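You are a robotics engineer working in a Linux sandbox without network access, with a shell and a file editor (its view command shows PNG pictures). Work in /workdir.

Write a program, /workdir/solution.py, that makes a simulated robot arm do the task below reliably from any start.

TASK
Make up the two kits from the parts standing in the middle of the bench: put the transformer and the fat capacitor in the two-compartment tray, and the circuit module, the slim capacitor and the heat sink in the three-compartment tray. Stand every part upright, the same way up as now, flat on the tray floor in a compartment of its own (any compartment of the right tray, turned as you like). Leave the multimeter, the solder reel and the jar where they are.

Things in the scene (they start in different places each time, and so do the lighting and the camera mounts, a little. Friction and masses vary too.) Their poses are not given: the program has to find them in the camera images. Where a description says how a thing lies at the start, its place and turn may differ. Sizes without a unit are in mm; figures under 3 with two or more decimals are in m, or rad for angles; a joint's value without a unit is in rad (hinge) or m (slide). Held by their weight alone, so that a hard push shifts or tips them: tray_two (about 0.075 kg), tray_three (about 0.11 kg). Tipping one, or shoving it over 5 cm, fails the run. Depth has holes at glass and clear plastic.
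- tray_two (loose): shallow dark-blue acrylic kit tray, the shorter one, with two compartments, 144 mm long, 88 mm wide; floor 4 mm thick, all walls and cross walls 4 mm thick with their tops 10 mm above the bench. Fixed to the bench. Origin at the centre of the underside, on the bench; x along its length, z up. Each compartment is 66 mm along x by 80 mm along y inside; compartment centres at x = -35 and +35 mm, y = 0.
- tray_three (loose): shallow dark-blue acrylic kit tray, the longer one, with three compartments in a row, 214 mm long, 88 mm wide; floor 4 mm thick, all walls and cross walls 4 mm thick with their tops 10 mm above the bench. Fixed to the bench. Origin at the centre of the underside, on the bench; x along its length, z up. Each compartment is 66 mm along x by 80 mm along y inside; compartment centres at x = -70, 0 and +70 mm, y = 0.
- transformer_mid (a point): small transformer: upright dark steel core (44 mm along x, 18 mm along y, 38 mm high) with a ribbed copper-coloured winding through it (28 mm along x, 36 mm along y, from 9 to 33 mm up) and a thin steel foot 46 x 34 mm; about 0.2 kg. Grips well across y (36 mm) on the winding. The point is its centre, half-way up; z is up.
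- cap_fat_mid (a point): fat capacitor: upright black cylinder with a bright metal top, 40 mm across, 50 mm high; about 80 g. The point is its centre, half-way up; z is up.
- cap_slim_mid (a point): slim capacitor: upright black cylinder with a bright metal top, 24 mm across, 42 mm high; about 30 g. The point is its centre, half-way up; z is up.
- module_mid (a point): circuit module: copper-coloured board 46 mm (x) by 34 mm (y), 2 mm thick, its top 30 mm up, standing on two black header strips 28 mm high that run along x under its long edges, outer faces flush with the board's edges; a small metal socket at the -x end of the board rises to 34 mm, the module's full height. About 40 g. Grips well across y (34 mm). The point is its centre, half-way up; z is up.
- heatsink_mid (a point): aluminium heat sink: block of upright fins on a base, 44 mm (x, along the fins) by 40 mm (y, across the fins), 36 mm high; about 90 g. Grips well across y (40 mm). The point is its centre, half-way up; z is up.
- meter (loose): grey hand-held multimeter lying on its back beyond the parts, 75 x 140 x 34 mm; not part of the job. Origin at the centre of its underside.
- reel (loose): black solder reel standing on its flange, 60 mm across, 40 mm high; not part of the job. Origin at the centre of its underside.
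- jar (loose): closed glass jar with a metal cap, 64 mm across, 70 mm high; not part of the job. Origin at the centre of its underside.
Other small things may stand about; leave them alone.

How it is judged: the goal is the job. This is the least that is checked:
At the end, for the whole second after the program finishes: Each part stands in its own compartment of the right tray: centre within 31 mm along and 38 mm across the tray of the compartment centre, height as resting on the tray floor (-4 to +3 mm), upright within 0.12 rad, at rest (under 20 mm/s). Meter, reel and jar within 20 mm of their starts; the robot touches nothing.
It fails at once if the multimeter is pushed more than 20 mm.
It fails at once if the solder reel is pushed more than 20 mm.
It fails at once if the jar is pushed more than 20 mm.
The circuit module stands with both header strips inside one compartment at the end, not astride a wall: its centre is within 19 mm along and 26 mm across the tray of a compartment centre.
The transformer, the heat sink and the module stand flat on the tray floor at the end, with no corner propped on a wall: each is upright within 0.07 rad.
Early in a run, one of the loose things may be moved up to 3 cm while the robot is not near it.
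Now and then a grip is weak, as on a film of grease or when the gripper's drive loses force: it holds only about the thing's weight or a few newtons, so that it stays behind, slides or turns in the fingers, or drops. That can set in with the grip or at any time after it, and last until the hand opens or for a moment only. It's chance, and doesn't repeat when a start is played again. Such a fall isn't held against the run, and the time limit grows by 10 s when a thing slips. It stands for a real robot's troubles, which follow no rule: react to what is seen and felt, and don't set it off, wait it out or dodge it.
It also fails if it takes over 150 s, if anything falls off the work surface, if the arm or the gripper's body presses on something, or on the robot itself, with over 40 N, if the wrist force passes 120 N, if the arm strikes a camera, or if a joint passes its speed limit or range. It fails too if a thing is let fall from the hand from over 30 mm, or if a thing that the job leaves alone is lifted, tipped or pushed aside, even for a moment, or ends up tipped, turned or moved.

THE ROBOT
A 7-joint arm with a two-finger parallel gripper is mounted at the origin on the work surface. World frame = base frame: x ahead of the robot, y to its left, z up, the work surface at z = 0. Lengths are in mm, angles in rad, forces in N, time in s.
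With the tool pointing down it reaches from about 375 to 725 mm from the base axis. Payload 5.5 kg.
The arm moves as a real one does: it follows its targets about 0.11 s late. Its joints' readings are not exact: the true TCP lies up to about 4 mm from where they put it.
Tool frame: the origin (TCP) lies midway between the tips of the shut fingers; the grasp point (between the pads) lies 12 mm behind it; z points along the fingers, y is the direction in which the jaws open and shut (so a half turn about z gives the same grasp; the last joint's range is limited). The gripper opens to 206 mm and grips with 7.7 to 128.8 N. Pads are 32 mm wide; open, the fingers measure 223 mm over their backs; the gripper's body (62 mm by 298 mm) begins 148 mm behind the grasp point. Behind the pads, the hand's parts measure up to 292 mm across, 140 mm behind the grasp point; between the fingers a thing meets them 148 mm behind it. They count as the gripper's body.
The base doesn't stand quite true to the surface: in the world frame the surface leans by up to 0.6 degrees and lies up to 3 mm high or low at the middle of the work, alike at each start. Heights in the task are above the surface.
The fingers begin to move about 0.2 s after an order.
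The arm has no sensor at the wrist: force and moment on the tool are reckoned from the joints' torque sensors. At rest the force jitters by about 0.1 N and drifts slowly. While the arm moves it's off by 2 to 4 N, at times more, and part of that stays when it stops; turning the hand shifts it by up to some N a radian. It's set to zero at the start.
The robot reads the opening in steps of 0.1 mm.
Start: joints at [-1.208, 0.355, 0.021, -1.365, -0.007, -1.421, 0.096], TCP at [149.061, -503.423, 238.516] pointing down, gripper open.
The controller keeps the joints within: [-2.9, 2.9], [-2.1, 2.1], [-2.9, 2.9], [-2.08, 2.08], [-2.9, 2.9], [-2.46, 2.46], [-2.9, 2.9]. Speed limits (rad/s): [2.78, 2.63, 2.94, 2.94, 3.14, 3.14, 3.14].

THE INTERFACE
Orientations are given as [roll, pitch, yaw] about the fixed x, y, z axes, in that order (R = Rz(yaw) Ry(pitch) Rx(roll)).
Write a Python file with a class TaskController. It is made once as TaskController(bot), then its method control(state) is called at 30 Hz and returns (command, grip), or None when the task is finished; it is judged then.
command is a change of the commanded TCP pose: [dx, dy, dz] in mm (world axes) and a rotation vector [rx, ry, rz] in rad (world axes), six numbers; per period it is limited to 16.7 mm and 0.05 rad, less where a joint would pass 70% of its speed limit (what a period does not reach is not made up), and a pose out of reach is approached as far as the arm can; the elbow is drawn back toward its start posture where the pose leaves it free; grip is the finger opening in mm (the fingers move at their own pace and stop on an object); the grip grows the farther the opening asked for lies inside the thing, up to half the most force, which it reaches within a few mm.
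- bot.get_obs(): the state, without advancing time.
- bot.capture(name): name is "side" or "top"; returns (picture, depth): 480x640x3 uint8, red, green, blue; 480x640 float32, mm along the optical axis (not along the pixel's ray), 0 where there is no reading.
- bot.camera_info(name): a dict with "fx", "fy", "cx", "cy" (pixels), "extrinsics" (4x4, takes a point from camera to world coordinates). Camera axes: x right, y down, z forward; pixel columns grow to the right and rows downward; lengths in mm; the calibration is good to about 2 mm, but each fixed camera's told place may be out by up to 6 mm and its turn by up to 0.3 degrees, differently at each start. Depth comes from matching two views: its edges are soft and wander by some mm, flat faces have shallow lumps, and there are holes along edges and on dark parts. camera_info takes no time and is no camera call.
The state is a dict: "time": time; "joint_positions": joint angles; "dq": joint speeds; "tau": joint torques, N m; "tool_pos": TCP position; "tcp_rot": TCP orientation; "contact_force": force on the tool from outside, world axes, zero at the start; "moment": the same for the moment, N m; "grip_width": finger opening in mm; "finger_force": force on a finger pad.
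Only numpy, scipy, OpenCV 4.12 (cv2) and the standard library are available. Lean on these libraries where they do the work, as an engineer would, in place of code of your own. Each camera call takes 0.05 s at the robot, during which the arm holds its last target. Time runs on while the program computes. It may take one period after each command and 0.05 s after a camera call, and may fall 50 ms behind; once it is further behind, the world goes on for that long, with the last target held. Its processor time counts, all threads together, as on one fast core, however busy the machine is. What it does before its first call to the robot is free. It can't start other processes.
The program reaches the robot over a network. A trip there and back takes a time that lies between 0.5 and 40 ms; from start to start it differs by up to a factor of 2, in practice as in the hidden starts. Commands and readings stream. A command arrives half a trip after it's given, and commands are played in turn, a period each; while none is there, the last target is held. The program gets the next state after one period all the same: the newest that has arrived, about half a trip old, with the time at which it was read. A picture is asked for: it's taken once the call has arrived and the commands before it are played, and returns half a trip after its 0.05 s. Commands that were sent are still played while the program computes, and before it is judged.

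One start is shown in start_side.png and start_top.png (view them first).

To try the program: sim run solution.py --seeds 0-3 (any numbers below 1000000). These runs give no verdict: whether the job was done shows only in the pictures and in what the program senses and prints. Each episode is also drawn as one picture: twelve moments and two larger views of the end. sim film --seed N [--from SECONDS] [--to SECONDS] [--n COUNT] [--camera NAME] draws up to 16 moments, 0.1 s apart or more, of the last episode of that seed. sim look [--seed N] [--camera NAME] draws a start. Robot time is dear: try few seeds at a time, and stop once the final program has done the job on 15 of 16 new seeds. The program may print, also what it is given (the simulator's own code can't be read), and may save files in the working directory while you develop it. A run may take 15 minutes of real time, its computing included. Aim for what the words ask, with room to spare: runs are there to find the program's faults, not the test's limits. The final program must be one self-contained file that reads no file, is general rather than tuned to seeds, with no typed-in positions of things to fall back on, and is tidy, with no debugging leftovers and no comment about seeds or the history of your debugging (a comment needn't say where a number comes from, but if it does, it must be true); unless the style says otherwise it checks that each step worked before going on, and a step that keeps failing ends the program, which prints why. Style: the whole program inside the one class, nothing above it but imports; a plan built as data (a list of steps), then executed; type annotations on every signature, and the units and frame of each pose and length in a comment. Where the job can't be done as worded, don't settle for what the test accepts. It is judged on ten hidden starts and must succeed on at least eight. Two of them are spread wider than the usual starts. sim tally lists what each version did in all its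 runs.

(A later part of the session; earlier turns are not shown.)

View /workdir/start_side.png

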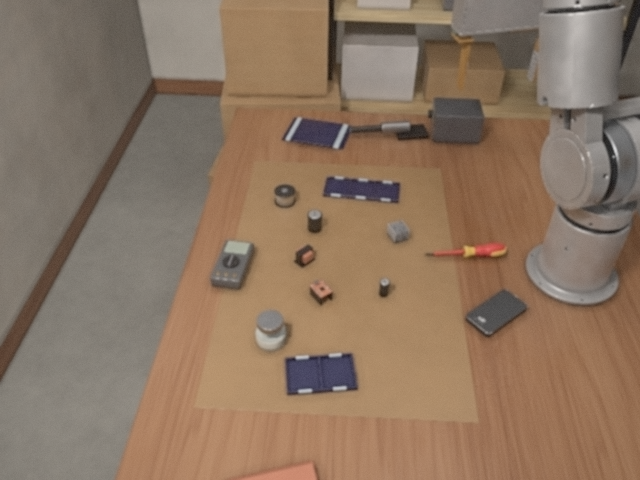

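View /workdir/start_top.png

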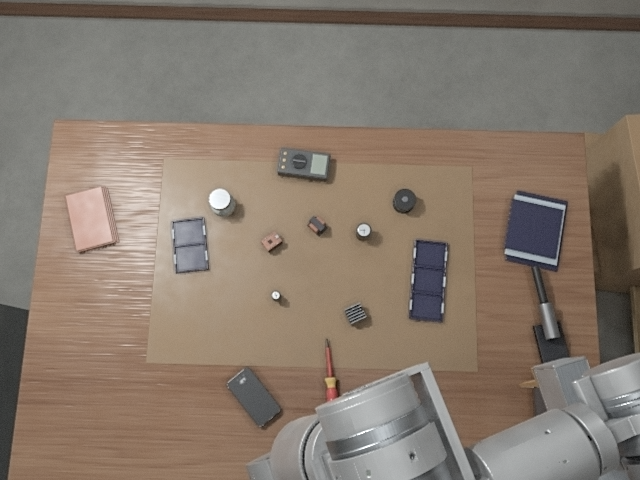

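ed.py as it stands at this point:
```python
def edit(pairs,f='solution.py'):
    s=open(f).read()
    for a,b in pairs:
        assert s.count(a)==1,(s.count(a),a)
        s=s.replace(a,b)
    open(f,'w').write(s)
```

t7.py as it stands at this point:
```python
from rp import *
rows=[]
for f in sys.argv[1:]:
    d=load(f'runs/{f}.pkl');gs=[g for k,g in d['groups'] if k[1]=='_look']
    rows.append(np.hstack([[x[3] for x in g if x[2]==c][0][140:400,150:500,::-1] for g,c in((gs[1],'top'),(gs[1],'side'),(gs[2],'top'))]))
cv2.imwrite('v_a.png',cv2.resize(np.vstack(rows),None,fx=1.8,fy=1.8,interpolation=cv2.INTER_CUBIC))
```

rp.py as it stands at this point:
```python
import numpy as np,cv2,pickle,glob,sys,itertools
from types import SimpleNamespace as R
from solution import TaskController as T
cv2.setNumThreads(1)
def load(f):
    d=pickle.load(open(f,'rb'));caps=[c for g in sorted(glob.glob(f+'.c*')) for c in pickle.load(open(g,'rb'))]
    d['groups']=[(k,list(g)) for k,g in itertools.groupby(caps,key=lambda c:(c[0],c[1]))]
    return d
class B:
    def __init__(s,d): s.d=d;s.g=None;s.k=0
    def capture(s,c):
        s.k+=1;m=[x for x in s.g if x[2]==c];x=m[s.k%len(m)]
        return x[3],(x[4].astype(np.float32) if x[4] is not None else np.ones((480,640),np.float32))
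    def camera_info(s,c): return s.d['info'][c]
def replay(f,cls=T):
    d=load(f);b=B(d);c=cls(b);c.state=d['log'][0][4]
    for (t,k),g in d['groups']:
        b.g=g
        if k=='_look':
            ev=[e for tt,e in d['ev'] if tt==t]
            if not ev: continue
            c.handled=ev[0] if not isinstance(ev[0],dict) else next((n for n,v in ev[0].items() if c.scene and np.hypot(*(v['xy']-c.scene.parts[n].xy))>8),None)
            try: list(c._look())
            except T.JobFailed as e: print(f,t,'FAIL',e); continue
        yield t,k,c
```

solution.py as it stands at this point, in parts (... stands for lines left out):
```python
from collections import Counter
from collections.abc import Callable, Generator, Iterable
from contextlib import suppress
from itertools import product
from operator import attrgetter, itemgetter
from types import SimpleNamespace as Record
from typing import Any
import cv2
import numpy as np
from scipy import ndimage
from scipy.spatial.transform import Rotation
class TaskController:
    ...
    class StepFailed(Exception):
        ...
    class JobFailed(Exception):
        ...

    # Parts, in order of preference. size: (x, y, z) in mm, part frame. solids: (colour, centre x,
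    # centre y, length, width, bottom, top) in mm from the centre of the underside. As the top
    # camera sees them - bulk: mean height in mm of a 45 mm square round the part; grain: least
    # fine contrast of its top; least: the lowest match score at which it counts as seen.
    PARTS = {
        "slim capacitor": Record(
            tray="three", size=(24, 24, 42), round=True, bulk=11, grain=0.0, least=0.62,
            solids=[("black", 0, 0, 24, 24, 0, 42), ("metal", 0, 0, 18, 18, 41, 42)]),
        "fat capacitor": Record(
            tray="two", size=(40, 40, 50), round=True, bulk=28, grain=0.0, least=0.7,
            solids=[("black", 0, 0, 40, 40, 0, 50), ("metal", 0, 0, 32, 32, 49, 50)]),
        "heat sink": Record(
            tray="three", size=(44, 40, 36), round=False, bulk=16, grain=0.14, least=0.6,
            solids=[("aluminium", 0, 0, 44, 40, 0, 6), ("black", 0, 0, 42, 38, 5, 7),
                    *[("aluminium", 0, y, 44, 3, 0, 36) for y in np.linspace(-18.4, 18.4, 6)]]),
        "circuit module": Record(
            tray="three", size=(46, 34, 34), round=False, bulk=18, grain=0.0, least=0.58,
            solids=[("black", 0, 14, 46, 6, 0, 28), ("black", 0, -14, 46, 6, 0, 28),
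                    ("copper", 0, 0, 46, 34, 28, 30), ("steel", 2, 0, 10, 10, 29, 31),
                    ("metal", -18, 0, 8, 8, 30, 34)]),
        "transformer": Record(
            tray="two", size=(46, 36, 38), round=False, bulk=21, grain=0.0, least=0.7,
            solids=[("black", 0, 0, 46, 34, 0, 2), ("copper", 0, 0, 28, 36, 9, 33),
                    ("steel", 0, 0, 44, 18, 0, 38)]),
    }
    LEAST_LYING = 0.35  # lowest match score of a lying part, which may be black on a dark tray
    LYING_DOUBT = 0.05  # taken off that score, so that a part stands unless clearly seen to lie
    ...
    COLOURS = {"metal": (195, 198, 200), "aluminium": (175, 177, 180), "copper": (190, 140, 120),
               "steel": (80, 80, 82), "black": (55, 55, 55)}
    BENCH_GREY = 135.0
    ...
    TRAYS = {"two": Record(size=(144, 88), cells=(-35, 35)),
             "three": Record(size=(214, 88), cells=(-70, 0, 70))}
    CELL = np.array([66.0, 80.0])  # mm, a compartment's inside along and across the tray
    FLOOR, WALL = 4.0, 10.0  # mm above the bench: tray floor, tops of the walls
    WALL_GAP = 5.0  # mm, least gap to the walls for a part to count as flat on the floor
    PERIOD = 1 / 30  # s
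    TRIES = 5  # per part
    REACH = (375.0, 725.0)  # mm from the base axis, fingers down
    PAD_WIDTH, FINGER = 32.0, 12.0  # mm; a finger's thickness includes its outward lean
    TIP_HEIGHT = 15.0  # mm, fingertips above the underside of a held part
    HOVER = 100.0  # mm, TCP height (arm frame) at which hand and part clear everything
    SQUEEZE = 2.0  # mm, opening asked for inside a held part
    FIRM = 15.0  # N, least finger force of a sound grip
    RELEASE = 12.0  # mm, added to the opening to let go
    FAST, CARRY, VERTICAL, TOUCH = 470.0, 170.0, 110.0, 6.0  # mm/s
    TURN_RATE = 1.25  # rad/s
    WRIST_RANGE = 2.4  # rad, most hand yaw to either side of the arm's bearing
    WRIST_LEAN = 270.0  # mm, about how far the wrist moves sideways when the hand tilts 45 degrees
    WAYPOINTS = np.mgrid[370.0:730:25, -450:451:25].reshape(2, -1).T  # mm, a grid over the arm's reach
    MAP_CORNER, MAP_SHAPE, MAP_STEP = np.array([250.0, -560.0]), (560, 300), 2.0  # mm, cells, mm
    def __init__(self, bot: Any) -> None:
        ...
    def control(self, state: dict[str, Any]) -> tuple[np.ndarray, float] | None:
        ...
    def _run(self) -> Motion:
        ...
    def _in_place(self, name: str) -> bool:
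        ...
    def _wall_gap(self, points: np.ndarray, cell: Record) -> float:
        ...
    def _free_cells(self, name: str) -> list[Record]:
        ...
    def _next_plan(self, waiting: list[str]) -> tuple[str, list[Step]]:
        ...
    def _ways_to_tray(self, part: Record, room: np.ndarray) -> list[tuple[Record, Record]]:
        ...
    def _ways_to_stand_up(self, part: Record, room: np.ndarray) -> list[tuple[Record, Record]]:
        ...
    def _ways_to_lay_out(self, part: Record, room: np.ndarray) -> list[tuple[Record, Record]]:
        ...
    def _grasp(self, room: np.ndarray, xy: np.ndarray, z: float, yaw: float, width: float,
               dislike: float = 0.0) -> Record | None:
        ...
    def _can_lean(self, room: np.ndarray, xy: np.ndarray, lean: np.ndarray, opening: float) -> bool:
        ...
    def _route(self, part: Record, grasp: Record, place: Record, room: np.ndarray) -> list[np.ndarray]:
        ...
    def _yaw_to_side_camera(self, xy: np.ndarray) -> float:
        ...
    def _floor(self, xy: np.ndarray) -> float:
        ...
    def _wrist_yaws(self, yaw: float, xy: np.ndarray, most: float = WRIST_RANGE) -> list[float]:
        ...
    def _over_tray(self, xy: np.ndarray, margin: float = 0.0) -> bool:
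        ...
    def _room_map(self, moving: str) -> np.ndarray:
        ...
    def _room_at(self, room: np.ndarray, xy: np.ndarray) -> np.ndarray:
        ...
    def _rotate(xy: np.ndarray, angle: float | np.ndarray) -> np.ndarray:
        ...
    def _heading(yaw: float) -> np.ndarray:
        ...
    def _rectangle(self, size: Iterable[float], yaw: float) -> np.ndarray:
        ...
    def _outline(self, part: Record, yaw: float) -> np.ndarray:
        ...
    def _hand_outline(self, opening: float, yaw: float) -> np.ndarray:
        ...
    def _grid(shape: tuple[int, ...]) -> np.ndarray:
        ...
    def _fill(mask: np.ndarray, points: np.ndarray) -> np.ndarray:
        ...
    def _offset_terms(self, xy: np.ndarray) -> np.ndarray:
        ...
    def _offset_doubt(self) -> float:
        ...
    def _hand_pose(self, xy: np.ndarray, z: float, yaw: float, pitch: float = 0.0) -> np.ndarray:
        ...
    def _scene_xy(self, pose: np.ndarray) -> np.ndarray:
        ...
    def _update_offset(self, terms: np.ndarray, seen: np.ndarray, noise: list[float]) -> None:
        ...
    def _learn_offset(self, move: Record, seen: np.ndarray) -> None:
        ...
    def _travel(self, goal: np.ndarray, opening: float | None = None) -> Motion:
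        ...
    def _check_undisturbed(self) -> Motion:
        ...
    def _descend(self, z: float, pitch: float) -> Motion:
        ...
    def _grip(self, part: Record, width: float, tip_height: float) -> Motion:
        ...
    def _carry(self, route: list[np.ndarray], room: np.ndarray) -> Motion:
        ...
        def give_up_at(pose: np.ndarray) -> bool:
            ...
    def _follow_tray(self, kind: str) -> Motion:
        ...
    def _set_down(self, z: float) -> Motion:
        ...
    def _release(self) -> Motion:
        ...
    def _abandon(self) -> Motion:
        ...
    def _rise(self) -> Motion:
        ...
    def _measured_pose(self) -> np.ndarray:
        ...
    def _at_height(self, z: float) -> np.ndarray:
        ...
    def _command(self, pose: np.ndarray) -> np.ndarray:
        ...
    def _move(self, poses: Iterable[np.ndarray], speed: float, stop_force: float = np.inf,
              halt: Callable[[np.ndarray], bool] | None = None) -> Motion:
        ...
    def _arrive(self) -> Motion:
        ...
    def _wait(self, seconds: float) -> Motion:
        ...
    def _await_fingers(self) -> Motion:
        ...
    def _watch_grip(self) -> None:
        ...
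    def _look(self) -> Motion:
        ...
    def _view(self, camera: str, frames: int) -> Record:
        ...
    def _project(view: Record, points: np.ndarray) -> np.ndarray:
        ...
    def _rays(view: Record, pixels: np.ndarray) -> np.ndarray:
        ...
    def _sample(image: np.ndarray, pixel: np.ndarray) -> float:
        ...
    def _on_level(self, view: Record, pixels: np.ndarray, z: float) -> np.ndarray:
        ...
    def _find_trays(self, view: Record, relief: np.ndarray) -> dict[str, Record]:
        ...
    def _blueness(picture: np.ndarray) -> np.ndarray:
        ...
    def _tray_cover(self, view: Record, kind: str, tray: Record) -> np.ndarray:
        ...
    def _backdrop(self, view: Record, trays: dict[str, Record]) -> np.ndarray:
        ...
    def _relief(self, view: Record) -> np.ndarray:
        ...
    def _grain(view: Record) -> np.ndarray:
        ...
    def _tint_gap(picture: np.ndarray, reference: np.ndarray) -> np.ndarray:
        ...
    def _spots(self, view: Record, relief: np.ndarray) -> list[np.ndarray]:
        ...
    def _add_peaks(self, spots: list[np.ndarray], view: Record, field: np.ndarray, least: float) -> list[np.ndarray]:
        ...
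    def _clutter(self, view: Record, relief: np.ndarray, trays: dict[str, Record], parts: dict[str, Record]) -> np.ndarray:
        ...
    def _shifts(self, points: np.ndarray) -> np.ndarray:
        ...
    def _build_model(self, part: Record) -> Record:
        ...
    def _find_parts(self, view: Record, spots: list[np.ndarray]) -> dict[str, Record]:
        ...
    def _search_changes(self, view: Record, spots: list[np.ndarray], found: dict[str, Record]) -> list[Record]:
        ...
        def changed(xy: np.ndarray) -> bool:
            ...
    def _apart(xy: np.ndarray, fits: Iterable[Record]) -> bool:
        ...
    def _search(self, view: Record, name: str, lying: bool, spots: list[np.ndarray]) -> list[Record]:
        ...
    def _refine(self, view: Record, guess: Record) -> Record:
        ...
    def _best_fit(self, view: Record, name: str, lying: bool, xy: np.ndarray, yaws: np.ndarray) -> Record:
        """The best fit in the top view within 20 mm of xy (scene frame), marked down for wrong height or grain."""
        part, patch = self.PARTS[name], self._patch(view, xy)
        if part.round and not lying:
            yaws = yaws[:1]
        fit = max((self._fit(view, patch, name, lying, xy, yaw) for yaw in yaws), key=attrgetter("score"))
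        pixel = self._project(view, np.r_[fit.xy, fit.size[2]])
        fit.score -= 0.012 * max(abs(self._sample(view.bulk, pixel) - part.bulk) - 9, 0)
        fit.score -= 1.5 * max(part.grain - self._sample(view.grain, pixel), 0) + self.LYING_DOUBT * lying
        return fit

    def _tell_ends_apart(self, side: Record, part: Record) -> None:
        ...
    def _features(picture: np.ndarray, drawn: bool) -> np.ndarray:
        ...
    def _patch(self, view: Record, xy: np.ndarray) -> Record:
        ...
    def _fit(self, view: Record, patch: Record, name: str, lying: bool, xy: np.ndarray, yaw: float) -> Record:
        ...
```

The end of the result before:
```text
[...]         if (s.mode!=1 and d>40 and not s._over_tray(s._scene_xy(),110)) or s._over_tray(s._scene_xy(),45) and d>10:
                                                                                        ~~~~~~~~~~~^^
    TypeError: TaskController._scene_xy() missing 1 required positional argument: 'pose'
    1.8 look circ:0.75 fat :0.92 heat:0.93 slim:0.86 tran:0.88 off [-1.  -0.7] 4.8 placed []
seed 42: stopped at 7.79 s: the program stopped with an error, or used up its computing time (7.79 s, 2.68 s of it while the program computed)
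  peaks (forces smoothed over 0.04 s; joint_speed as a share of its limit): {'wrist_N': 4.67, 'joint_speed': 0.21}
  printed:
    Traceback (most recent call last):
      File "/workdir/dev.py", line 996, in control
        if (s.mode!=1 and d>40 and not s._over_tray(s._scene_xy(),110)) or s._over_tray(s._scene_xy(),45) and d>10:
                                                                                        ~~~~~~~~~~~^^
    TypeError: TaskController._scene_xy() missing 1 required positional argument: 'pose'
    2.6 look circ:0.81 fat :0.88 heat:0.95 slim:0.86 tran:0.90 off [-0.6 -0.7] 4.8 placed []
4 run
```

```bash
cd /workdir; sed -i 's/_scene_xy()/_scene_xy(s.target)/g' drop.py; python3 - <<'E'
from ed import edit
edit([('bulk=11, grain=0.0','bulk=11, grain=0.11'),
('fit.score -= 1.5 * max(part.grain - self._sample(view.grain, pixel), 0) + self.LYING_DOUBT * lying','fit.score -= self.LYING_DOUBT if lying else 1.5 * max(part.grain - self._sample(view.grain, pixel), 0)')])
E
cat solution.py devtail.py drop.py > dev.py; sim run dev.py --seeds 20,21,25,42 | grep -v drawn
```

```text
seed 20: ran (128.31 s, 8.59 s of it while the program computed)
  peaks (forces smoothed over 0.04 s; joint_speed as a share of its limit): {'wrist_N': 31.17, 'joint_speed': 0.31}
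  printed:
    2.3 look circ:0.84 fat :0.91 heat:0.94 slim:0.89 tran:0.95 off [-2.4  0.3] 4.8 placed []
    INJECT 8.475 slim capacitor [490.  29.  42.  -1.   0.]
          t 8.71 _carry force 49.0->15.2 w 23.5 z 43
          t 8.74 _carry force 15.2->0.0 w 25.3 z 43
    8.9 s, slim capacitor: the grip weakened to 0.0 N
    14.0 look circ:0.84 fat :0.92 heat:0.97 slim:0.90 tran:0.96 off [-2.4  0.3] 4.8 placed []
       slim capacitor at [494.9  62.4  15.4] w 23.1 F 49.0 | carry z 55 F 49.0 | down [545.6 342.   18.9] landed True early False
    30.7 look circ:0.84 fat :0.93 heat:0.96 slim:0.79 tran:0.95 off [-0.1 -0.7] 3.4 placed [('slim', 3, -4)]
       fat capacitor at [589.1  10.4  15.4] w 39.3 F 52.8 | carry z 63 F 52.8 | down [ 535.8 -286.    19.3] landed True early False
    48.7 look circ:0.84 fat :0.76 heat:0.96 slim:0.79 tran:0.96 off [ 0.6 -7. ] 1.8 placed [('slim', 3, -4), ('fat ', 10, -10)]
          t 52.82 _carry force 52.7->20.1 w 39.6 z 19
          t 52.85 _carry force 20.1->7.8 w 39.8 z 19
    53.0 s, fat capacitor: the grip weakened to 5.4 N
          t 53.38 _set_down force 5.4->38.4 w 39.4 z 24
       fat capacitor at [ 544.6 -287.6   19.5] w 39.3 F 52.7 | down [ 544.  -287.5   23.4] landed True early False
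    58.8 look circ:0.84 fat :0.75 heat:0.97 slim:0.79 tran:0.95 off [ 0.5 -7.3] 1.7 placed [('slim', 4, -6), ('fat ', 11, -11)]
       fat capacitor at [ 546.  -288.7   19.5] w 39.3 F 52.7 | carry z 63 F 52.7 | down [ 535.  -277.6   19.3] landed True early False
    72.4 look circ:0.84 fat :0.75 heat:0.97 slim:0.80 tran:0.96 off [ 0.5 -7.3] 1.6 placed [('slim', 3, -4), ('fat ', 1, 0)]
       heat sink at [659.4 -52.4  14.7] w 39.8 F 64.3 | carry z 49 F 64.3 | down [475.9 327.6  16.1] landed True early False
    90.1 look circ:0.84 fat :0.76 heat:0.89 slim:0.79 tran:0.96 off [ 1.1 -6.6] 1.4 placed [('slim', 3, -4), ('fat ', 1, 0), ('heat', 1, 3)]
       circuit module at [539.6 -49.6  15.4] w 33.7 F 64.4 | carry z 47 F 64.4 | down [609.7 366.2  18.8] landed True early False
    107.8 look circ:0.95 fat :0.76 heat:0.93 slim:0.85 tran:0.96 off [ 1.2 -6.5] 0.9 placed [('slim', 4, -5), ('fat ', 1, 0), ('heat', 1, 3), ('circ', 1, 1)]
          t 113.40 _carry force 64.4->46.5 w 35.7 z 15
       transformer at [435.8 179.2  15.3] w 35.7 F 64.4 | carry z 51 F 33.9 | down [ 603.8 -276.2   13.5] landed False early False
    126.9 look circ:0.94 fat :0.80 heat:0.93 slim:0.81 tran:0.83 off [ 1.4 -6.5] 0.8 placed [('slim', 4, -5), ('fat ', 1, 0), ('heat', 1, 3), ('circ', 1, 1), ('tran', 0, 0)]
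    Both kits are made up.
    /workdir/runs/20189834.pkl
seed 21: ran (99.21 s, 7.32 s of it while the program computed)
  peaks (forces smoothed over 0.04 s; joint_speed as a share of its limit): {'wrist_N': 25.95, 'joint_speed': 0.49}
  printed:
    2.1 look circ:0.81 fat :0.88 heat:0.94 slim:0.87 tran:0.91 off [4.6 1.6] 4.8 placed []
    INJECT 8.5833 slim capacitor [ 648. -122.   42.    0.    0.]
          t 8.82 _carry force 49.0->15.1 w 23.5 z 42
          t 8.85 _carry force 15.1->0.0 w 25.3 z 42
    9.1 s, slim capacitor: the grip weakened to 0.0 N
    13.8 look circ:0.81 fat :0.88 heat:0.94 slim:0.89LYING243 tran:0.91 off [4.6 1.6] 4.8 placed []
       slim capacitor at [ 611.6 -170.1   15.7] w 23.1 F 47.6 | carry z 100 F 47.6 | down [ 534.2 -258.6   18.7] landed True early False
    34.4 look circ:0.81 fat :0.88 heat:0.94 slim:0.88 tran:0.91 off [4.6 1.6] 4.8 placed [('slim', -5, -11)]
       fat capacitor at [672.4 105.7  15.7] w 39.3 F 52.7 | carry z 63 F 52.7 | down [576.  296.2  18.4] landed True early False
    51.8 look circ:0.81 fat :0.87 heat:0.94 slim:0.88 tran:0.91 off [8.1 7.8] 3.3 placed [('slim', -5, -9), ('fat ', -5, -6)]
       circuit module at [553.   16.4  15.7] w 33.7 F 64.4 | carry z 47 F 64.4 | down [ 599.  -283.9   20. ] landed True early False
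    67.0 look circ:0.93 fat :0.87 heat:0.94 slim:0.88 tran:0.91 off [8.7 6.8] 2.2 placed [('slim', -5, -9), ('fat ', -5, -6), ('circ', -4, 2)]
       heat sink at [ 484.6 -102.4   15.5] w 39.8 F 64.4 | carry z 49 F 64.4 | down [ 461.5 -249.3   19.5] landed True early False
    81.5 look circ:0.95 fat :0.87 heat:0.93 slim:0.89 tran:0.91 off [9.3 6.6] 2.2 placed [('slim', -5, -9), ('fat ', -5, -6), ('circ', -4, 2), ('heat', -2, 0)]
       transformer at [448.9 105.2  15.3] w 35.7 F 64.4 | carry z 51 F 64.4 | down [503.3 306.1  19.2] landed True early False
    97.7 look circ:0.95 fat :0.89 heat:0.93 slim:0.89 tran:0.88 off [9.6 7.4] 1.7 placed [('slim', -5, -9), ('fat ', -5, -6), ('circ', -4, 2), ('heat', -2, 0), ('tran', -2, -2)]
    Both kits are made up.
    /workdir/runs/20152930.pkl
seed 25: ran (141.63 s, 10.21 s of it while the program computed)
  peaks (forces smoothed over 0.04 s; joint_speed as a share of its limit): {'wrist_N': 37.7, 'joint_speed': 0.72}
  printed:
    2.7 look circ:0.75 fat :0.92 heat:0.93 slim:0.86 tran:0.88 off [-1.  -0.7] 4.8 placed []
    INJECT 10.7333 slim capacitor [ 607. -198.   42.   -1.    0.]
          t 10.97 _carry force 49.1->15.1 w 23.5 z 41
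          t 11.00 _carry force 15.1->0.0 w 25.3 z 41
    11.2 s, slim capacitor: the grip weakened to 0.0 N
    15.1 look circ:0.75 fat :0.92 heat:0.94 slim:0.78 tran:0.89 off [-1.  -0.7] 4.8 placed []
    20.5 s, slim capacitor: the fingers met something on the way down
    24.2 look circ:0.75 fat :0.92 heat:0.94 slim:0.73 tran:0.89 off [-1.  -0.7] 4.8 placed []
    30.2 s, slim capacitor: the fingers closed to 22.1 mm on a 24 mm part
    33.9 look circ:0.75 fat :0.92 heat:0.94 slim:0.82LYING285 tran:0.89 off [-1.  -0.7] 4.8 placed []
       fat capacitor at [511.4 -80.6  14.9] w 39.3 F 52.7 | carry z 63 F 52.7 | down [568.9 365.6  18.3] landed True early False
    52.4 look circ:0.75 fat :0.84 heat:0.94 slim:0.82LYING285 tran:0.89 off [-5.2 -0.5] 3.6 placed [('fat ', 6, -5)]
       circuit module at [545.4 126.1  14.9] w 33.7 F 64.4 | carry z 47 F 64.4 | down [ 375.  -412.8   18.4] landed True early False
    69.3 look circ:0.91 fat :0.85 heat:0.94 slim:0.82LYING285 tran:0.89 off [-4.9 -0.2] 1.6 placed [('fat ', 4, -3), ('circ', 0, 0)]
       transformer at [628.6 189.5  14.8] w 35.7 F 64.4 | carry z 51 F 64.4 | down [503.9 370.2  17.2] landed True early False
    86.8 look circ:0.92 fat :0.87 heat:0.94 slim:0.82LYING285 tran:0.86 off [-4.8 -0.3] 1.6 placed [('fat ', 4, -5), ('circ', 1, -2), ('tran', 0, -1)]
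       heat sink at [609.2  10.3  14.9] w 39.8 F 64.0 | carry z 49 F 64.0 | down [ 512.4 -388.9   18.7] landed True early False
    104.9 look circ:0.93 fat :0.86 heat:0.80 slim:0.82LYING285 tran:0.86 off [-3.6 -0.3] 1.5 placed [('fat ', 4, -5), ('circ', 1, -2), ('tran', 0, -1), ('heat', 3, -4)]
       slim capacitor at [ 549.3 -251.1    6. ] w 23.2 F 54.7 | carry z 37 F 54.7 | down [ 522.1 -198.9    4.6] landed True early False
    118.5 look circ:0.92 fat :0.87 heat:0.80 slim:0.80LYING267 tran:0.86 off [-3.6 -0.3] 1.5 placed [('fat ', 4, -3), ('circ', 0, 0), ('tran', 0, -1), ('heat', 3, -4)]
       slim capacitor at [ 521.4 -198.4   15.1] w 23.1 F 47.0 | carry z 100 F 47.1 | down [ 442.6 -395.8   23.4] landed True early False
    140.2 look circ:0.93 fat :0.86 heat:0.86 slim:0.82 tran:0.86 off [-3.6 -0.3] 1.5 placed [('fat ', 4, -3), ('circ', 0, -1), ('tran', 0, -1), ('heat', 3, -4), ('slim', 5, 7)]
    Both kits are made up.
    /workdir/runs/20195328.pkl
seed 42: ran (140.37 s, 10.87 s of it while the program computed)
  peaks (forces smoothed over 0.04 s; joint_speed as a share of its limit): {'wrist_N': 23.03, 'joint_speed': 0.42}
  printed:
    2.8 look circ:0.81 fat :0.88 heat:0.95 slim:0.86 tran:0.90 off [-0.6 -0.7] 4.8 placed []
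    INJECT 8.575 slim capacitor [ 577. -212.   42.    1.    0.]
          t 8.81 _carry force 49.0->0.3 w 24.1 z 42
    9.1 s, slim capacitor: it slipped out of the fingers
    13.7 look circ:0.81 fat :0.88 heat:0.94 slim:0.82LYING195 tran:0.90 off [-0.6 -0.7] 4.8 placed []
          t 22.92 _set_down force 52.7->28.3 w 39.5 z 42
       fat capacitor at [621.4 124.7  14.7] w 39.3 F 52.9 | carry z 63 F 52.9 | down [420.4 191.2  13.5] landed False early False
    31.3 look circ:0.81 fat :0.87 heat:0.94 slim:0.82LYING195 tran:0.90 off [ 1.1 -0.8] 3.8 placed [('fat ', 2, -1)]
       circuit module at [621.5  48.9  15.7] w 33.7 F 64.4 | carry z 47 F 64.4 | down [ 368.2 -303.6   18. ] landed True early False
    48.3 look circ:0.92 fat :0.88 heat:0.94 slim:0.82LYING195 tran:0.90 off [ 2.1 -1.3] 2.1 placed [('fat ', 2, -1), ('circ', 3, -2)]
       transformer at [ 525.4 -107.5   15.3] w 35.7 F 64.4 | carry z 51 F 64.4 | down [487.5 199.9  18.2] landed True early False
    67.1 look circ:0.93 fat :0.90 heat:0.94 slim:0.82LYING195 tran:0.91 off [ 4.2 -1.9] 1.7 placed [('fat ', 2, -1), ('circ', 3, -2), ('tran', 6, 1)]
       heat sink at [501.5  99.2  15.3] w 39.8 F 64.4 | carry z 49 F 64.4 | down [ 503.  -277.6   20. ] landed True early False
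    84.2 look circ:0.94 fat :0.91 heat:0.82 slim:0.82LYING198 tran:0.91 off [ 6.  -2.9] 1.5 placed [('fat ', 4, -1), ('circ', 3, -2), ('tran', 6, 1), ('heat', 4, -7)]
       slim capacitor at [ 558.8 -233.4    7.7] w 23.2 F 54.7 | carry z 37 F 54.7 | down [ 539.2 -146.1    6.6] landed True early False
    99.8 look circ:0.94 fat :0.91 heat:0.82 slim:0.78LYING270 tran:0.91 off [ 6.  -2.9] 1.5 placed [('fat ', 4, -1), ('circ', 3, -2), ('tran', 6, 1), ('heat', 4, -7)]
       slim capacitor at [ 539.6 -141.8    6.5] w 23.2 F 54.7 | carry z 37 F 54.7 | down [ 539.2 -146.1    5.4] landed True early False
    113.1 look circ:0.93 fat :0.91 heat:0.84 slim:0.77LYING273 tran:0.91 off [ 6.  -2.9] 1.5 placed [('fat ', 4, -1), ('circ', 3, -2), ('tran', 6, 1), ('heat', 4, -7)]
       slim capacitor at [ 537.7 -145.6    7.5] w 23.2 F 54.7 | carry z 37 F 54.7 | down [ 539.2 -146.2    6.8] landed True early False
    126.0 look circ:0.93 fat :0.92 heat:0.83 slim:0.78LYING270 tran:0.91 off [ 6.  -2.9] 1.5 placed [('fat ', 4, -1), ('circ', 3, -2), ('tran', 6, 1), ('heat', 4, -7)]
          t 130.68 _carry force 54.7->36.1 w 23.4 z 8
          t 130.71 _carry force 36.1->11.7 w 23.8 z 8
    130.9 s, slim capacitor: the grip weakened to 6.7 N
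       slim capacitor at [ 537.3 -148.2    7.4] w 23.2 F 54.7 | down [ 538.2 -148.3    1.5] landed False early False
    138.6 look circ:0.93 fat :0.92 heat:0.83 slim:0.76LYING273 tran:0.91 off [ 6.  -2.9] 1.5 placed [('fat ', 4, -1), ('circ', 3, -2), ('tran', 6, 1), ('heat', 4, -7)]
    Stopped: 5 tries at the slim capacitor failed, last because the grip weakened to 6.7 N
    /workdir/runs/20207225.pkl
4 run
```

```bash
cd /workdir; python3 t7.py 20195328 20207225; cat > t9.py <<'E'
from rp import *
d=load('runs/20195328.pkl')
for x in d['log'][::6]:
    if 119<x[0]<139: print(round(x[0],1),x[1],x[2].round(2),x[4]['joint_positions'].round(2),abs(x[4]['dq']).max().round(1),(x[2][:3]-x[4]['tool_pos']).round())
for t,k,c in replay('runs/20207225.pkl'):
    if k=='_look' and 95<t<100:
        p=c.scene.parts['slim capacitor'];room=c._room_map(p.name);ax=c._heading(p.yaw)
        print(p,c._over_tray(p.xy,50),c._can_lean(room,p.xy,ax,40),c._free_cells(p.name))
        for cell in c._free_cells(p.name):
            for q in range(4):
                l=c._heading(cell.yaw+q*np.pi/2);print(l,np.hypot(*(cell.xy+270*l)),c._can_lean(room,cell.xy,l,36),c._wrist_yaws(cell.yaw+q*np.pi/2,cell.xy,2.1))
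E
python3 t9.py
```

View /workdir/v_a.png

```text
119.0 _travel [ 151.39 -506.82  213.17   -1.51    0.  ] [-1.29  0.38 -0.07 -1.36  0.02 -1.41  0.16] 0.8 [ 76.  11. -17.]
119.2 _travel [ 237.99 -478.26  192.     -1.53    0.  ] [-1.14  0.38 -0.04 -1.4   0.01 -1.36  0.35] 1.0 [ 74.  23. -21.]
119.4 _travel [ 318.5  -435.33  171.02   -1.55    0.  ] [-0.99  0.4  -0.01 -1.43  0.   -1.31  0.55] 1.0 [ 68.  35. -20.]
119.6 _travel [ 390.66 -379.41  150.24   -1.57    0.  ] [-0.83  0.42  0.01 -1.46 -0.01 -1.26  0.74] 1.0 [ 61.  46. -20.]
119.8 _travel [ 452.45 -312.14  129.63   -1.59    0.  ] [-0.68  0.44  0.03 -1.49 -0.01 -1.21  0.94] 1.0 [ 52.  55. -20.]
120.0 _travel [ 501.29 -238.12  109.82   -1.61    0.  ] [-0.52  0.46  0.05 -1.51 -0.02 -1.17  1.13] 1.0 [ 41.  61. -19.]
120.2 _travel [ 521.46 -200.52  100.36   -1.62    0.  ] [-0.38  0.49  0.06 -1.53 -0.03 -1.13  1.31] 0.6 [ 16.  26. -10.]
120.4 _travel [ 522.19 -199.08  100.     -1.62    0.  ] [-0.32  0.5   0.06 -1.53 -0.03 -1.12  1.37] 0.1 [ 2. -3. -2.]
120.6 _travel [ 522.19 -199.08  100.     -1.62    0.  ] [-0.32  0.5   0.06 -1.53 -0.03 -1.11  1.37] 0.0 [ 2. -1. -0.]
120.8 _travel [ 522.19 -199.08  100.     -1.62    0.  ] [-0.32  0.51  0.05 -1.53 -0.03 -1.11  1.37] 0.0 [4. 3. 0.]
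121.0 _travel [ 519.75 -201.85   99.94   -1.63   -0.  ] [-0.32  0.51  0.05 -1.52 -0.03 -1.11  1.36] 0.0 [-1. -1. -0.]
121.2 _travel [ 521.93 -199.38   99.99   -1.62   -0.  ] [-0.31  0.51  0.05 -1.52 -0.03 -1.11  1.36] 0.0 [-1. -1.  0.]
121.4 _travel [ 522.19 -199.08  100.     -1.62    0.  ] [-0.31  0.51  0.05 -1.51 -0.02 -1.11  1.36] 0.0 [-4. -3. -0.]
121.6 _travel [ 522.19 -199.08  100.     -1.62    0.  ] [-0.31  0.51  0.04 -1.51 -0.02 -1.11  1.36] 0.0 [-4. -3.  0.]
121.8 _travel [ 522.19 -199.08  100.     -1.62    0.  ] [-0.3   0.51  0.04 -1.51 -0.02 -1.11  1.36] 0.0 [-3. -3. -0.]
122.0 _travel [ 524.37 -196.2   100.06   -1.62    0.  ] [-0.3   0.51  0.04 -1.51 -0.02 -1.12  1.36] 0.0 [-0. -1.  0.]
122.2 _travel [ 522.43 -198.77  100.01   -1.62    0.  ] [-0.3   0.51  0.04 -1.51 -0.02 -1.12  1.36] 0.0 [-1. -2. -0.]
122.4 _check_undisturbed [ 522.19 -199.08  100.     -1.62    0.  ] [-0.3   0.51  0.03 -1.51 -0.02 -1.12  1.36] 0.0 [-0. -0. -0.]
122.8 _descend [ 5.2219e+02 -1.9908e+02  1.0000e+02 -1.6200e+00  3.0000e-02] [-0.3   0.51  0.03 -1.51 -0.02 -1.12  1.35] 0.0 [ 1. -1.  0.]
123.0 _descend [ 5.2219e+02 -1.9908e+02  1.0000e+02 -1.6200e+00  2.1000e-01] [-0.34  0.52  0.04 -1.5   0.03 -1.14  1.29] 0.7 [ 3. -5.  1.]
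123.2 _descend [ 5.2219e+02 -1.9908e+02  1.0000e+02 -1.6200e+00  4.6000e-01] [-0.55  0.59  0.13 -1.37  0.17 -1.29  1.12] 1.2 [ 1. -5. -2.]
123.4 _descend [ 522.19 -199.08  100.     -1.62    0.69] [-0.76  0.74  0.24 -1.19  0.28 -1.49  1.01] 1.0 [ 1.  2. -1.]
123.6 _descend [ 522.19 -199.08  100.     -1.62    0.78] [-0.89  0.9   0.34 -1.02  0.33 -1.66  0.97] 0.7 [-0.  4.  3.]
123.8 _descend [ 522.19 -199.08  100.     -1.62    0.79] [-0.92  0.95  0.38 -0.97  0.34 -1.71  0.97] 0.1 [1. 2. 5.]
124.0 _descend [ 522.19 -199.08   99.85   -1.62    0.79] [-0.93  0.95  0.38 -0.97  0.34 -1.72  0.97] 0.0 [-0. -1. -1.]
124.2 _descend [ 522.19 -199.08   91.54   -1.62    0.79] [-0.93  0.95  0.39 -0.97  0.33 -1.72  0.97] 0.0 [-1. -3. -9.]
124.4 _descend [ 522.19 -199.08   70.67   -1.62    0.79] [-0.93  0.95  0.39 -0.98  0.32 -1.7   0.97] 0.2 [ -0.  -1. -21.]
124.6 _descend [ 522.19 -199.08   48.67   -1.62    0.79] [-0.93  0.98  0.39 -1.    0.31 -1.66  0.95] 0.2 [  1.  -1. -17.]
124.8 _descend [ 522.19 -199.08   27.2    -1.62    0.79] [-0.93  1.01  0.39 -1.01  0.3  -1.63  0.93] 0.2 [  1.  -1. -16.]
125.0 _descend [ 522.19 -199.08   16.45   -1.62    0.79] [-0.93  1.04  0.4  -1.01  0.29 -1.61  0.92] 0.1 [ 1. -0. -7.]
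125.2 _grip [ 522.19 -199.08   16.     -1.62    0.79] [-0.94  1.05  0.4  -1.01  0.29 -1.6   0.92] 0.0 [ 1. -1.  0.]
125.4 _grip [ 522.19 -199.08   16.     -1.62    0.79] [-0.94  1.05  0.4  -1.01  0.28 -1.59  0.92] 0.0 [ 1. -0.  1.]
125.6 _grip [ 522.19 -199.08   16.     -1.62    0.79] [-0.94  1.05  0.4  -1.02  0.28 -1.59  0.92] 0.0 [ 1. -1.  1.]
125.8 _carry [ 522.19 -199.08   16.15   -1.62    0.79] [-0.94  1.05  0.41 -1.02  0.28 -1.59  0.92] 0.0 [ 1. -1.  1.]
126.0 _carry [ 522.19 -199.08   24.46   -1.62    0.79] [-0.94  1.05  0.41 -1.02  0.28 -1.59  0.92] 0.0 [ 1. -1.  9.]
126.2 _carry [ 522.19 -199.08   45.33   -1.62    0.79] [-0.94  1.03  0.41 -1.02  0.28 -1.6   0.93] 0.2 [ 1.  1. 19.]
126.4 _carry [ 522.19 -199.08   67.33   -1.62    0.79] [-0.94  1.    0.42 -1.02  0.29 -1.63  0.95] 0.2 [ 2. -1. 18.]
126.6 _carry [ 522.19 -199.08   88.8    -1.62    0.79] [-0.95  0.97  0.42 -1.    0.3  -1.67  0.97] 0.2 [ 1.  0. 16.]
126.8 _carry [ 522.19 -199.08   99.55   -1.62    0.79] [-0.95  0.95  0.43 -0.99  0.3  -1.7   0.98] 0.1 [0. 0. 7.]
127.0 _carry [ 522.19 -199.08  100.     -1.62    0.79] [-0.95  0.94  0.43 -0.99  0.3  -1.71  0.99] 0.0 [-0.  0. -0.]
127.2 _carry [ 522.19 -199.08  100.     -1.62    0.72] [-0.95  0.94  0.43 -0.99  0.3  -1.71  0.99] 0.1 [ 0.  0. -1.]
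127.4 _carry [ 5.2219e+02 -1.9908e+02  1.0000e+02 -1.6200e+00  4.9000e-01] [-0.91  0.87  0.4  -1.07  0.29 -1.62  1.  ] 0.8 [-3.  3.  1.]
127.6 _carry [ 5.2219e+02 -1.9909e+02  1.0000e+02 -1.6200e+00  2.4000e-01] [-0.77  0.69  0.29 -1.26  0.22 -1.43  1.06] 1.0 [ 1.  1. -1.]
127.8 _carry [ 5.1773e+02 -2.0355e+02  1.0000e+02 -1.6200e+00  4.0000e-02] [-0.55  0.55  0.19 -1.42  0.1  -1.24  1.21] 1.1 [-3. -5. -3.]
128.0 _carry [ 497.57 -223.75  100.     -1.59    0.  ] [-0.38  0.49  0.11 -1.54 -0.02 -1.12  1.32] 0.4 [-16. -26.  -2.]
128.2 _carry [ 473.56 -247.82  100.     -1.56    0.  ] [-0.4   0.47  0.08 -1.58 -0.04 -1.09  1.27] 0.5 [-21. -27.  -0.]
128.4 _carry [ 449.54 -271.88  100.     -1.53    0.  ] [-0.45  0.46  0.07 -1.61 -0.03 -1.08  1.17] 0.5 [-19. -20.  -0.]
128.6 _carry [ 429.19 -297.06  100.     -1.5     0.  ] [-0.5   0.44  0.05 -1.63 -0.03 -1.07  1.07] 0.5 [-15. -21.  -0.]
128.8 _carry [ 428.45 -328.2   100.     -1.46    0.  ] [-0.56  0.44  0.05 -1.63 -0.02 -1.07  0.98] 0.4 [  2. -27.  -1.]
129.0 _carry [ 435.   -361.55  100.     -1.43    0.  ] [-0.61  0.47  0.05 -1.57 -0.02 -1.09  0.9 ] 0.4 [  7. -26.  -3.]
129.2 _carry [ 4.4056e+02 -3.8976e+02  1.0000e+02 -1.4000e+00 -4.0000e-02] [-0.67  0.52  0.07 -1.49 -0.03 -1.12  0.84] 0.4 [  4. -20.  -3.]
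129.4 _carry [ 4.4184e+02 -3.9624e+02  1.0000e+02 -1.4000e+00 -2.4000e-01] [-0.65  0.53  0.05 -1.5  -0.08 -1.06  0.85] 1.0 [-4.  4. -1.]
129.6 _carry [ 441.84 -396.25  100.     -1.4    -0.49] [-0.4   0.46 -0.11 -1.75 -0.26 -0.77  1.09] 1.9 [3. 7. 1.]
129.8 _carry [ 441.84 -396.25  100.     -1.4    -0.72] [-0.01  0.5  -0.41 -1.97 -0.53 -0.5   1.51] 2.0 [ 4. -1. -1.]
130.0 _carry [ 441.84 -396.25  100.     -1.4    -0.78] [ 0.36  0.74 -0.76 -2.06 -0.59 -0.27  1.76] 1.4 [ 4. -1.  0.]
130.2 _carry [ 441.84 -396.25  100.     -1.4    -0.79] [ 0.45  0.87 -0.85 -2.07 -0.5  -0.21  1.75] 0.2 [ 5. -1.  3.]
130.4 _carry [ 441.84 -396.25  100.     -1.4    -0.79] [ 0.44  0.86 -0.85 -2.06 -0.47 -0.21  1.73] 0.1 [2. 1. 1.]
130.6 _carry [ 441.84 -396.25  100.     -1.4    -0.79] [ 0.44  0.86 -0.85 -2.06 -0.44 -0.21  1.71] 0.1 [2. 1. 2.]
130.8 _carry [ 440.4  -397.04   98.79   -1.41   -0.74] [ 0.44  0.87 -0.85 -2.05 -0.42 -0.21  1.69] 0.1 [1. 1. 0.]
131.0 _carry [ 441.74 -396.3    99.92   -1.4    -0.78] [ 0.48  0.92 -0.89 -2.05 -0.35 -0.18  1.66] 0.5 [-3. -0. -0.]
131.2 _carry [ 441.84 -396.25  100.     -1.4    -0.79] [ 0.53  0.99 -0.93 -2.05 -0.27 -0.15  1.62] 0.2 [-5. -1. -1.]
131.4 _carry [ 441.84 -396.25  100.     -1.4    -0.79] [ 0.53  0.99 -0.93 -2.05 -0.25 -0.15  1.6 ] 0.1 [-3. -2.  0.]
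131.6 _carry [ 441.84 -396.25  100.     -1.4    -0.79] [ 0.53  0.99 -0.93 -2.05 -0.22 -0.15  1.58] 0.1 [-1. -2.  1.]
131.9 _set_down [ 441.84 -396.25   99.44   -1.4    -0.79] [ 0.53  0.99 -0.93 -2.05 -0.2  -0.15  1.56] 0.1 [-2. -1. -1.]
132.1 _set_down [ 441.84 -396.25   92.59   -1.4    -0.79] [ 0.53  0.99 -0.93 -2.05 -0.18 -0.15  1.55] 0.1 [-1. -1. -7.]
132.3 _set_down [ 441.84 -396.25   81.67   -1.4    -0.79] [ 0.53  1.02 -0.93 -2.05 -0.15 -0.14  1.53] 0.2 [  1.   1. -12.]
132.5 _set_down [ 441.84 -396.25   70.67   -1.4    -0.79] [ 0.52  1.05 -0.92 -2.05 -0.11 -0.12  1.51] 0.2 [ -0.   1. -10.]
132.7 _set_down [ 441.84 -396.25   59.67   -1.4    -0.79] [ 0.52  1.08 -0.91 -2.05 -0.08 -0.09  1.49] 0.2 [-1. -0. -9.]
132.9 _set_down [ 441.84 -396.25   48.67   -1.4    -0.79] [ 0.51  1.11 -0.91 -2.05 -0.04 -0.08  1.48] 0.2 [-1. -1. -9.]
133.1 _set_down [ 441.84 -396.25   37.7    -1.4    -0.79] [ 0.51  1.13 -0.9  -2.05 -0.01 -0.06  1.46] 0.2 [-0. -1. -9.]
133.3 _set_down [ 441.84 -396.25   29.95   -1.4    -0.79] [ 0.5   1.16 -0.89 -2.05  0.02 -0.04  1.45] 0.1 [ 1. -0. -6.]
133.5 _set_down [ 441.84 -396.25   29.     -1.4    -0.79] [ 0.5   1.17 -0.88 -2.04  0.05 -0.03  1.44] 0.1 [ 0. -0. -0.]
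133.7 _set_down [ 441.84 -396.25   28.8    -1.4    -0.79] [ 0.5   1.17 -0.88 -2.04  0.06 -0.03  1.42] 0.1 [-1. -1. -0.]
133.9 _set_down [ 441.84 -396.25   27.6    -1.4    -0.79] [ 0.5   1.17 -0.88 -2.04  0.08 -0.03  1.41] 0.1 [-3. -1. -1.]
134.1 _set_down [ 441.84 -396.25   26.4    -1.4    -0.79] [ 0.5   1.17 -0.88 -2.03  0.09 -0.03  1.39] 0.1 [-2. -1. -2.]
134.3 _set_down [ 441.84 -396.25   25.2    -1.4    -0.79] [ 0.5   1.18 -0.88 -2.03  0.11 -0.03  1.38] 0.1 [-1. -1. -2.]
134.5 _set_down [ 441.84 -396.25   24.     -1.4    -0.79] [ 0.5   1.18 -0.88 -2.03  0.12 -0.03  1.37] 0.1 [-1. -0. -2.]
134.7 _set_down [ 441.84 -396.25   22.8    -1.4    -0.79] [ 0.5   1.18 -0.88 -2.03  0.13 -0.03  1.36] 0.1 [-1. -1. -1.]
134.9 _release [ 441.84 -396.25   24.42   -1.4    -0.79] [ 0.5   1.19 -0.88 -2.03  0.14 -0.03  1.35] 0.0 [-1. -0.  1.]
135.1 _release [ 441.84 -396.25   24.42   -1.4    -0.79] [ 0.5   1.19 -0.88 -2.02  0.15 -0.04  1.34] 0.0 [-1. -1.  1.]
135.3 _release [ 441.84 -396.25   24.42   -1.4    -0.79] [ 0.5   1.19 -0.88 -2.02  0.16 -0.04  1.34] 0.0 [ 0. -1.  2.]
135.5 _rise [ 441.84 -396.25   24.42   -1.4    -0.79] [ 0.5   1.19 -0.88 -2.02  0.16 -0.04  1.33] 0.0 [ 0. -1.  2.]
135.7 _rise [ 441.84 -396.25   30.08   -1.4    -0.79] [ 0.5   1.19 -0.88 -2.02  0.17 -0.04  1.32] 0.0 [ 0. -1.  7.]
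135.9 _rise [ 441.84 -396.25   57.42   -1.4    -0.79] [ 0.5   1.17 -0.89 -2.02  0.17 -0.06  1.31] 0.2 [ 3.  1. 24.]
136.1 _rise [ 441.84 -396.25   88.31   -1.4    -0.79] [ 0.52  1.1  -0.93 -2.01  0.14 -0.12  1.29] 0.3 [ 1.  1. 23.]
136.3 _rise [ 441.84 -396.25   99.82   -1.4    -0.79] [ 0.54  1.05 -0.97 -2.    0.12 -0.17  1.27] 0.2 [-2. -0.  5.]
136.5 _travel [ 441.35 -396.62  100.19   -1.4    -0.78] [ 0.54  1.03 -0.97 -1.99  0.11 -0.19  1.27] 0.0 [-2. -1. -1.]
136.7 _travel [ 413.89 -416.5   110.66   -1.4    -0.72] [ 0.54  1.03 -0.97 -1.99  0.1  -0.19  1.26] 0.2 [-29. -20.   8.]
136.9 _travel [ 341.44 -460.76  137.25   -1.42   -0.57] [ 0.41  0.86 -0.94 -2.01  0.04 -0.22  1.12] 1.5 [-65. -39.  22.]
137.1 _travel [ 2.5925e+02 -4.9547e+02  1.6586e+02 -1.4400e+00 -4.1000e-01] [ 0.07  0.53 -0.81 -1.98 -0.06 -0.4   0.88] 2.0 [-62. -31.  25.]
137.3 _travel [ 1.7276e+02 -5.1645e+02  1.9512e+02 -1.4600e+00 -2.4000e-01] [-0.32  0.35 -0.61 -1.85 -0.02 -0.65  0.57] 2.0 [-80. -22.  26.]
137.5 _travel [ 8.7260e+01 -5.2325e+02  2.2403e+02 -1.4700e+00 -8.0000e-02] [-0.71  0.33 -0.49 -1.65  0.1  -0.96  0.25] 1.8 [-82. -12.  27.]
137.7 _travel [  47.44 -522.66  237.62   -1.48   -0.  ] [-1.02  0.39 -0.41 -1.42  0.15 -1.26  0.04] 1.1 [-37.  -1.  10.]
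137.9 _travel [  46.07 -522.59  238.1    -1.48    0.  ] [-1.12  0.42 -0.37 -1.34  0.15 -1.36 -0.  ] 0.1 [-11.  -1.   3.]
138.1 _travel [  46.07 -522.59  238.1    -1.48    0.  ] [-1.13  0.41 -0.34 -1.36  0.14 -1.36  0.  ] 0.1 [-20.  -8.   8.]
138.3 _travel [  46.07 -522.59  238.1    -1.48    0.  ] [-1.14  0.4  -0.32 -1.36  0.13 -1.36  0.01] 0.1 [-21.  -8.   6.]
138.5 _travel [ 6.425e+01 -5.158e+02  2.325e+02 -1.470e+00 -3.000e-02] [-1.16  0.4  -0.3  -1.37  0.12 -1.36  0.02] 0.1 [ 0. -1.  1.]
138.7 _travel [ 5.0830e+01 -5.2082e+02  2.3663e+02 -1.4800e+00 -1.0000e-02] [-1.18  0.4  -0.27 -1.36  0.11 -1.37  0.02] 0.2 [-10.  -6.   4.]
138.9 _travel [  46.07 -522.59  238.1    -1.48    0.  ] [-1.24  0.42 -0.24 -1.3   0.1  -1.42  0.01] 0.3 [ 0.  2. -2.]
namespace(name='slim capacitor', score=0.7824329853057861, xy=array([ 545.93905334, -145.68771139]), yaw=np.float64(4.71238898038469), lying=True, size=(42, 24, 24), round=False) False True [namespace(xy=array([ 437.58184814, -292.08053589]), yaw=np.float64(0.16623359978112134), middle=True)]
[0.98621498 0.16546905] 746.0746850323859 False [np.float64(0.1662335997811213)]
[-0.16546905  0.98621498] 393.75153091775644 False [np.float64(-1.4045627270137753)]
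[-0.98621498 -0.16546905] 377.82322704542764 False [np.float64(0.1662335997811213)]
[ 0.16546905 -0.98621498] 737.7923545558857 False [np.float64(-1.4045627270137744)]
```

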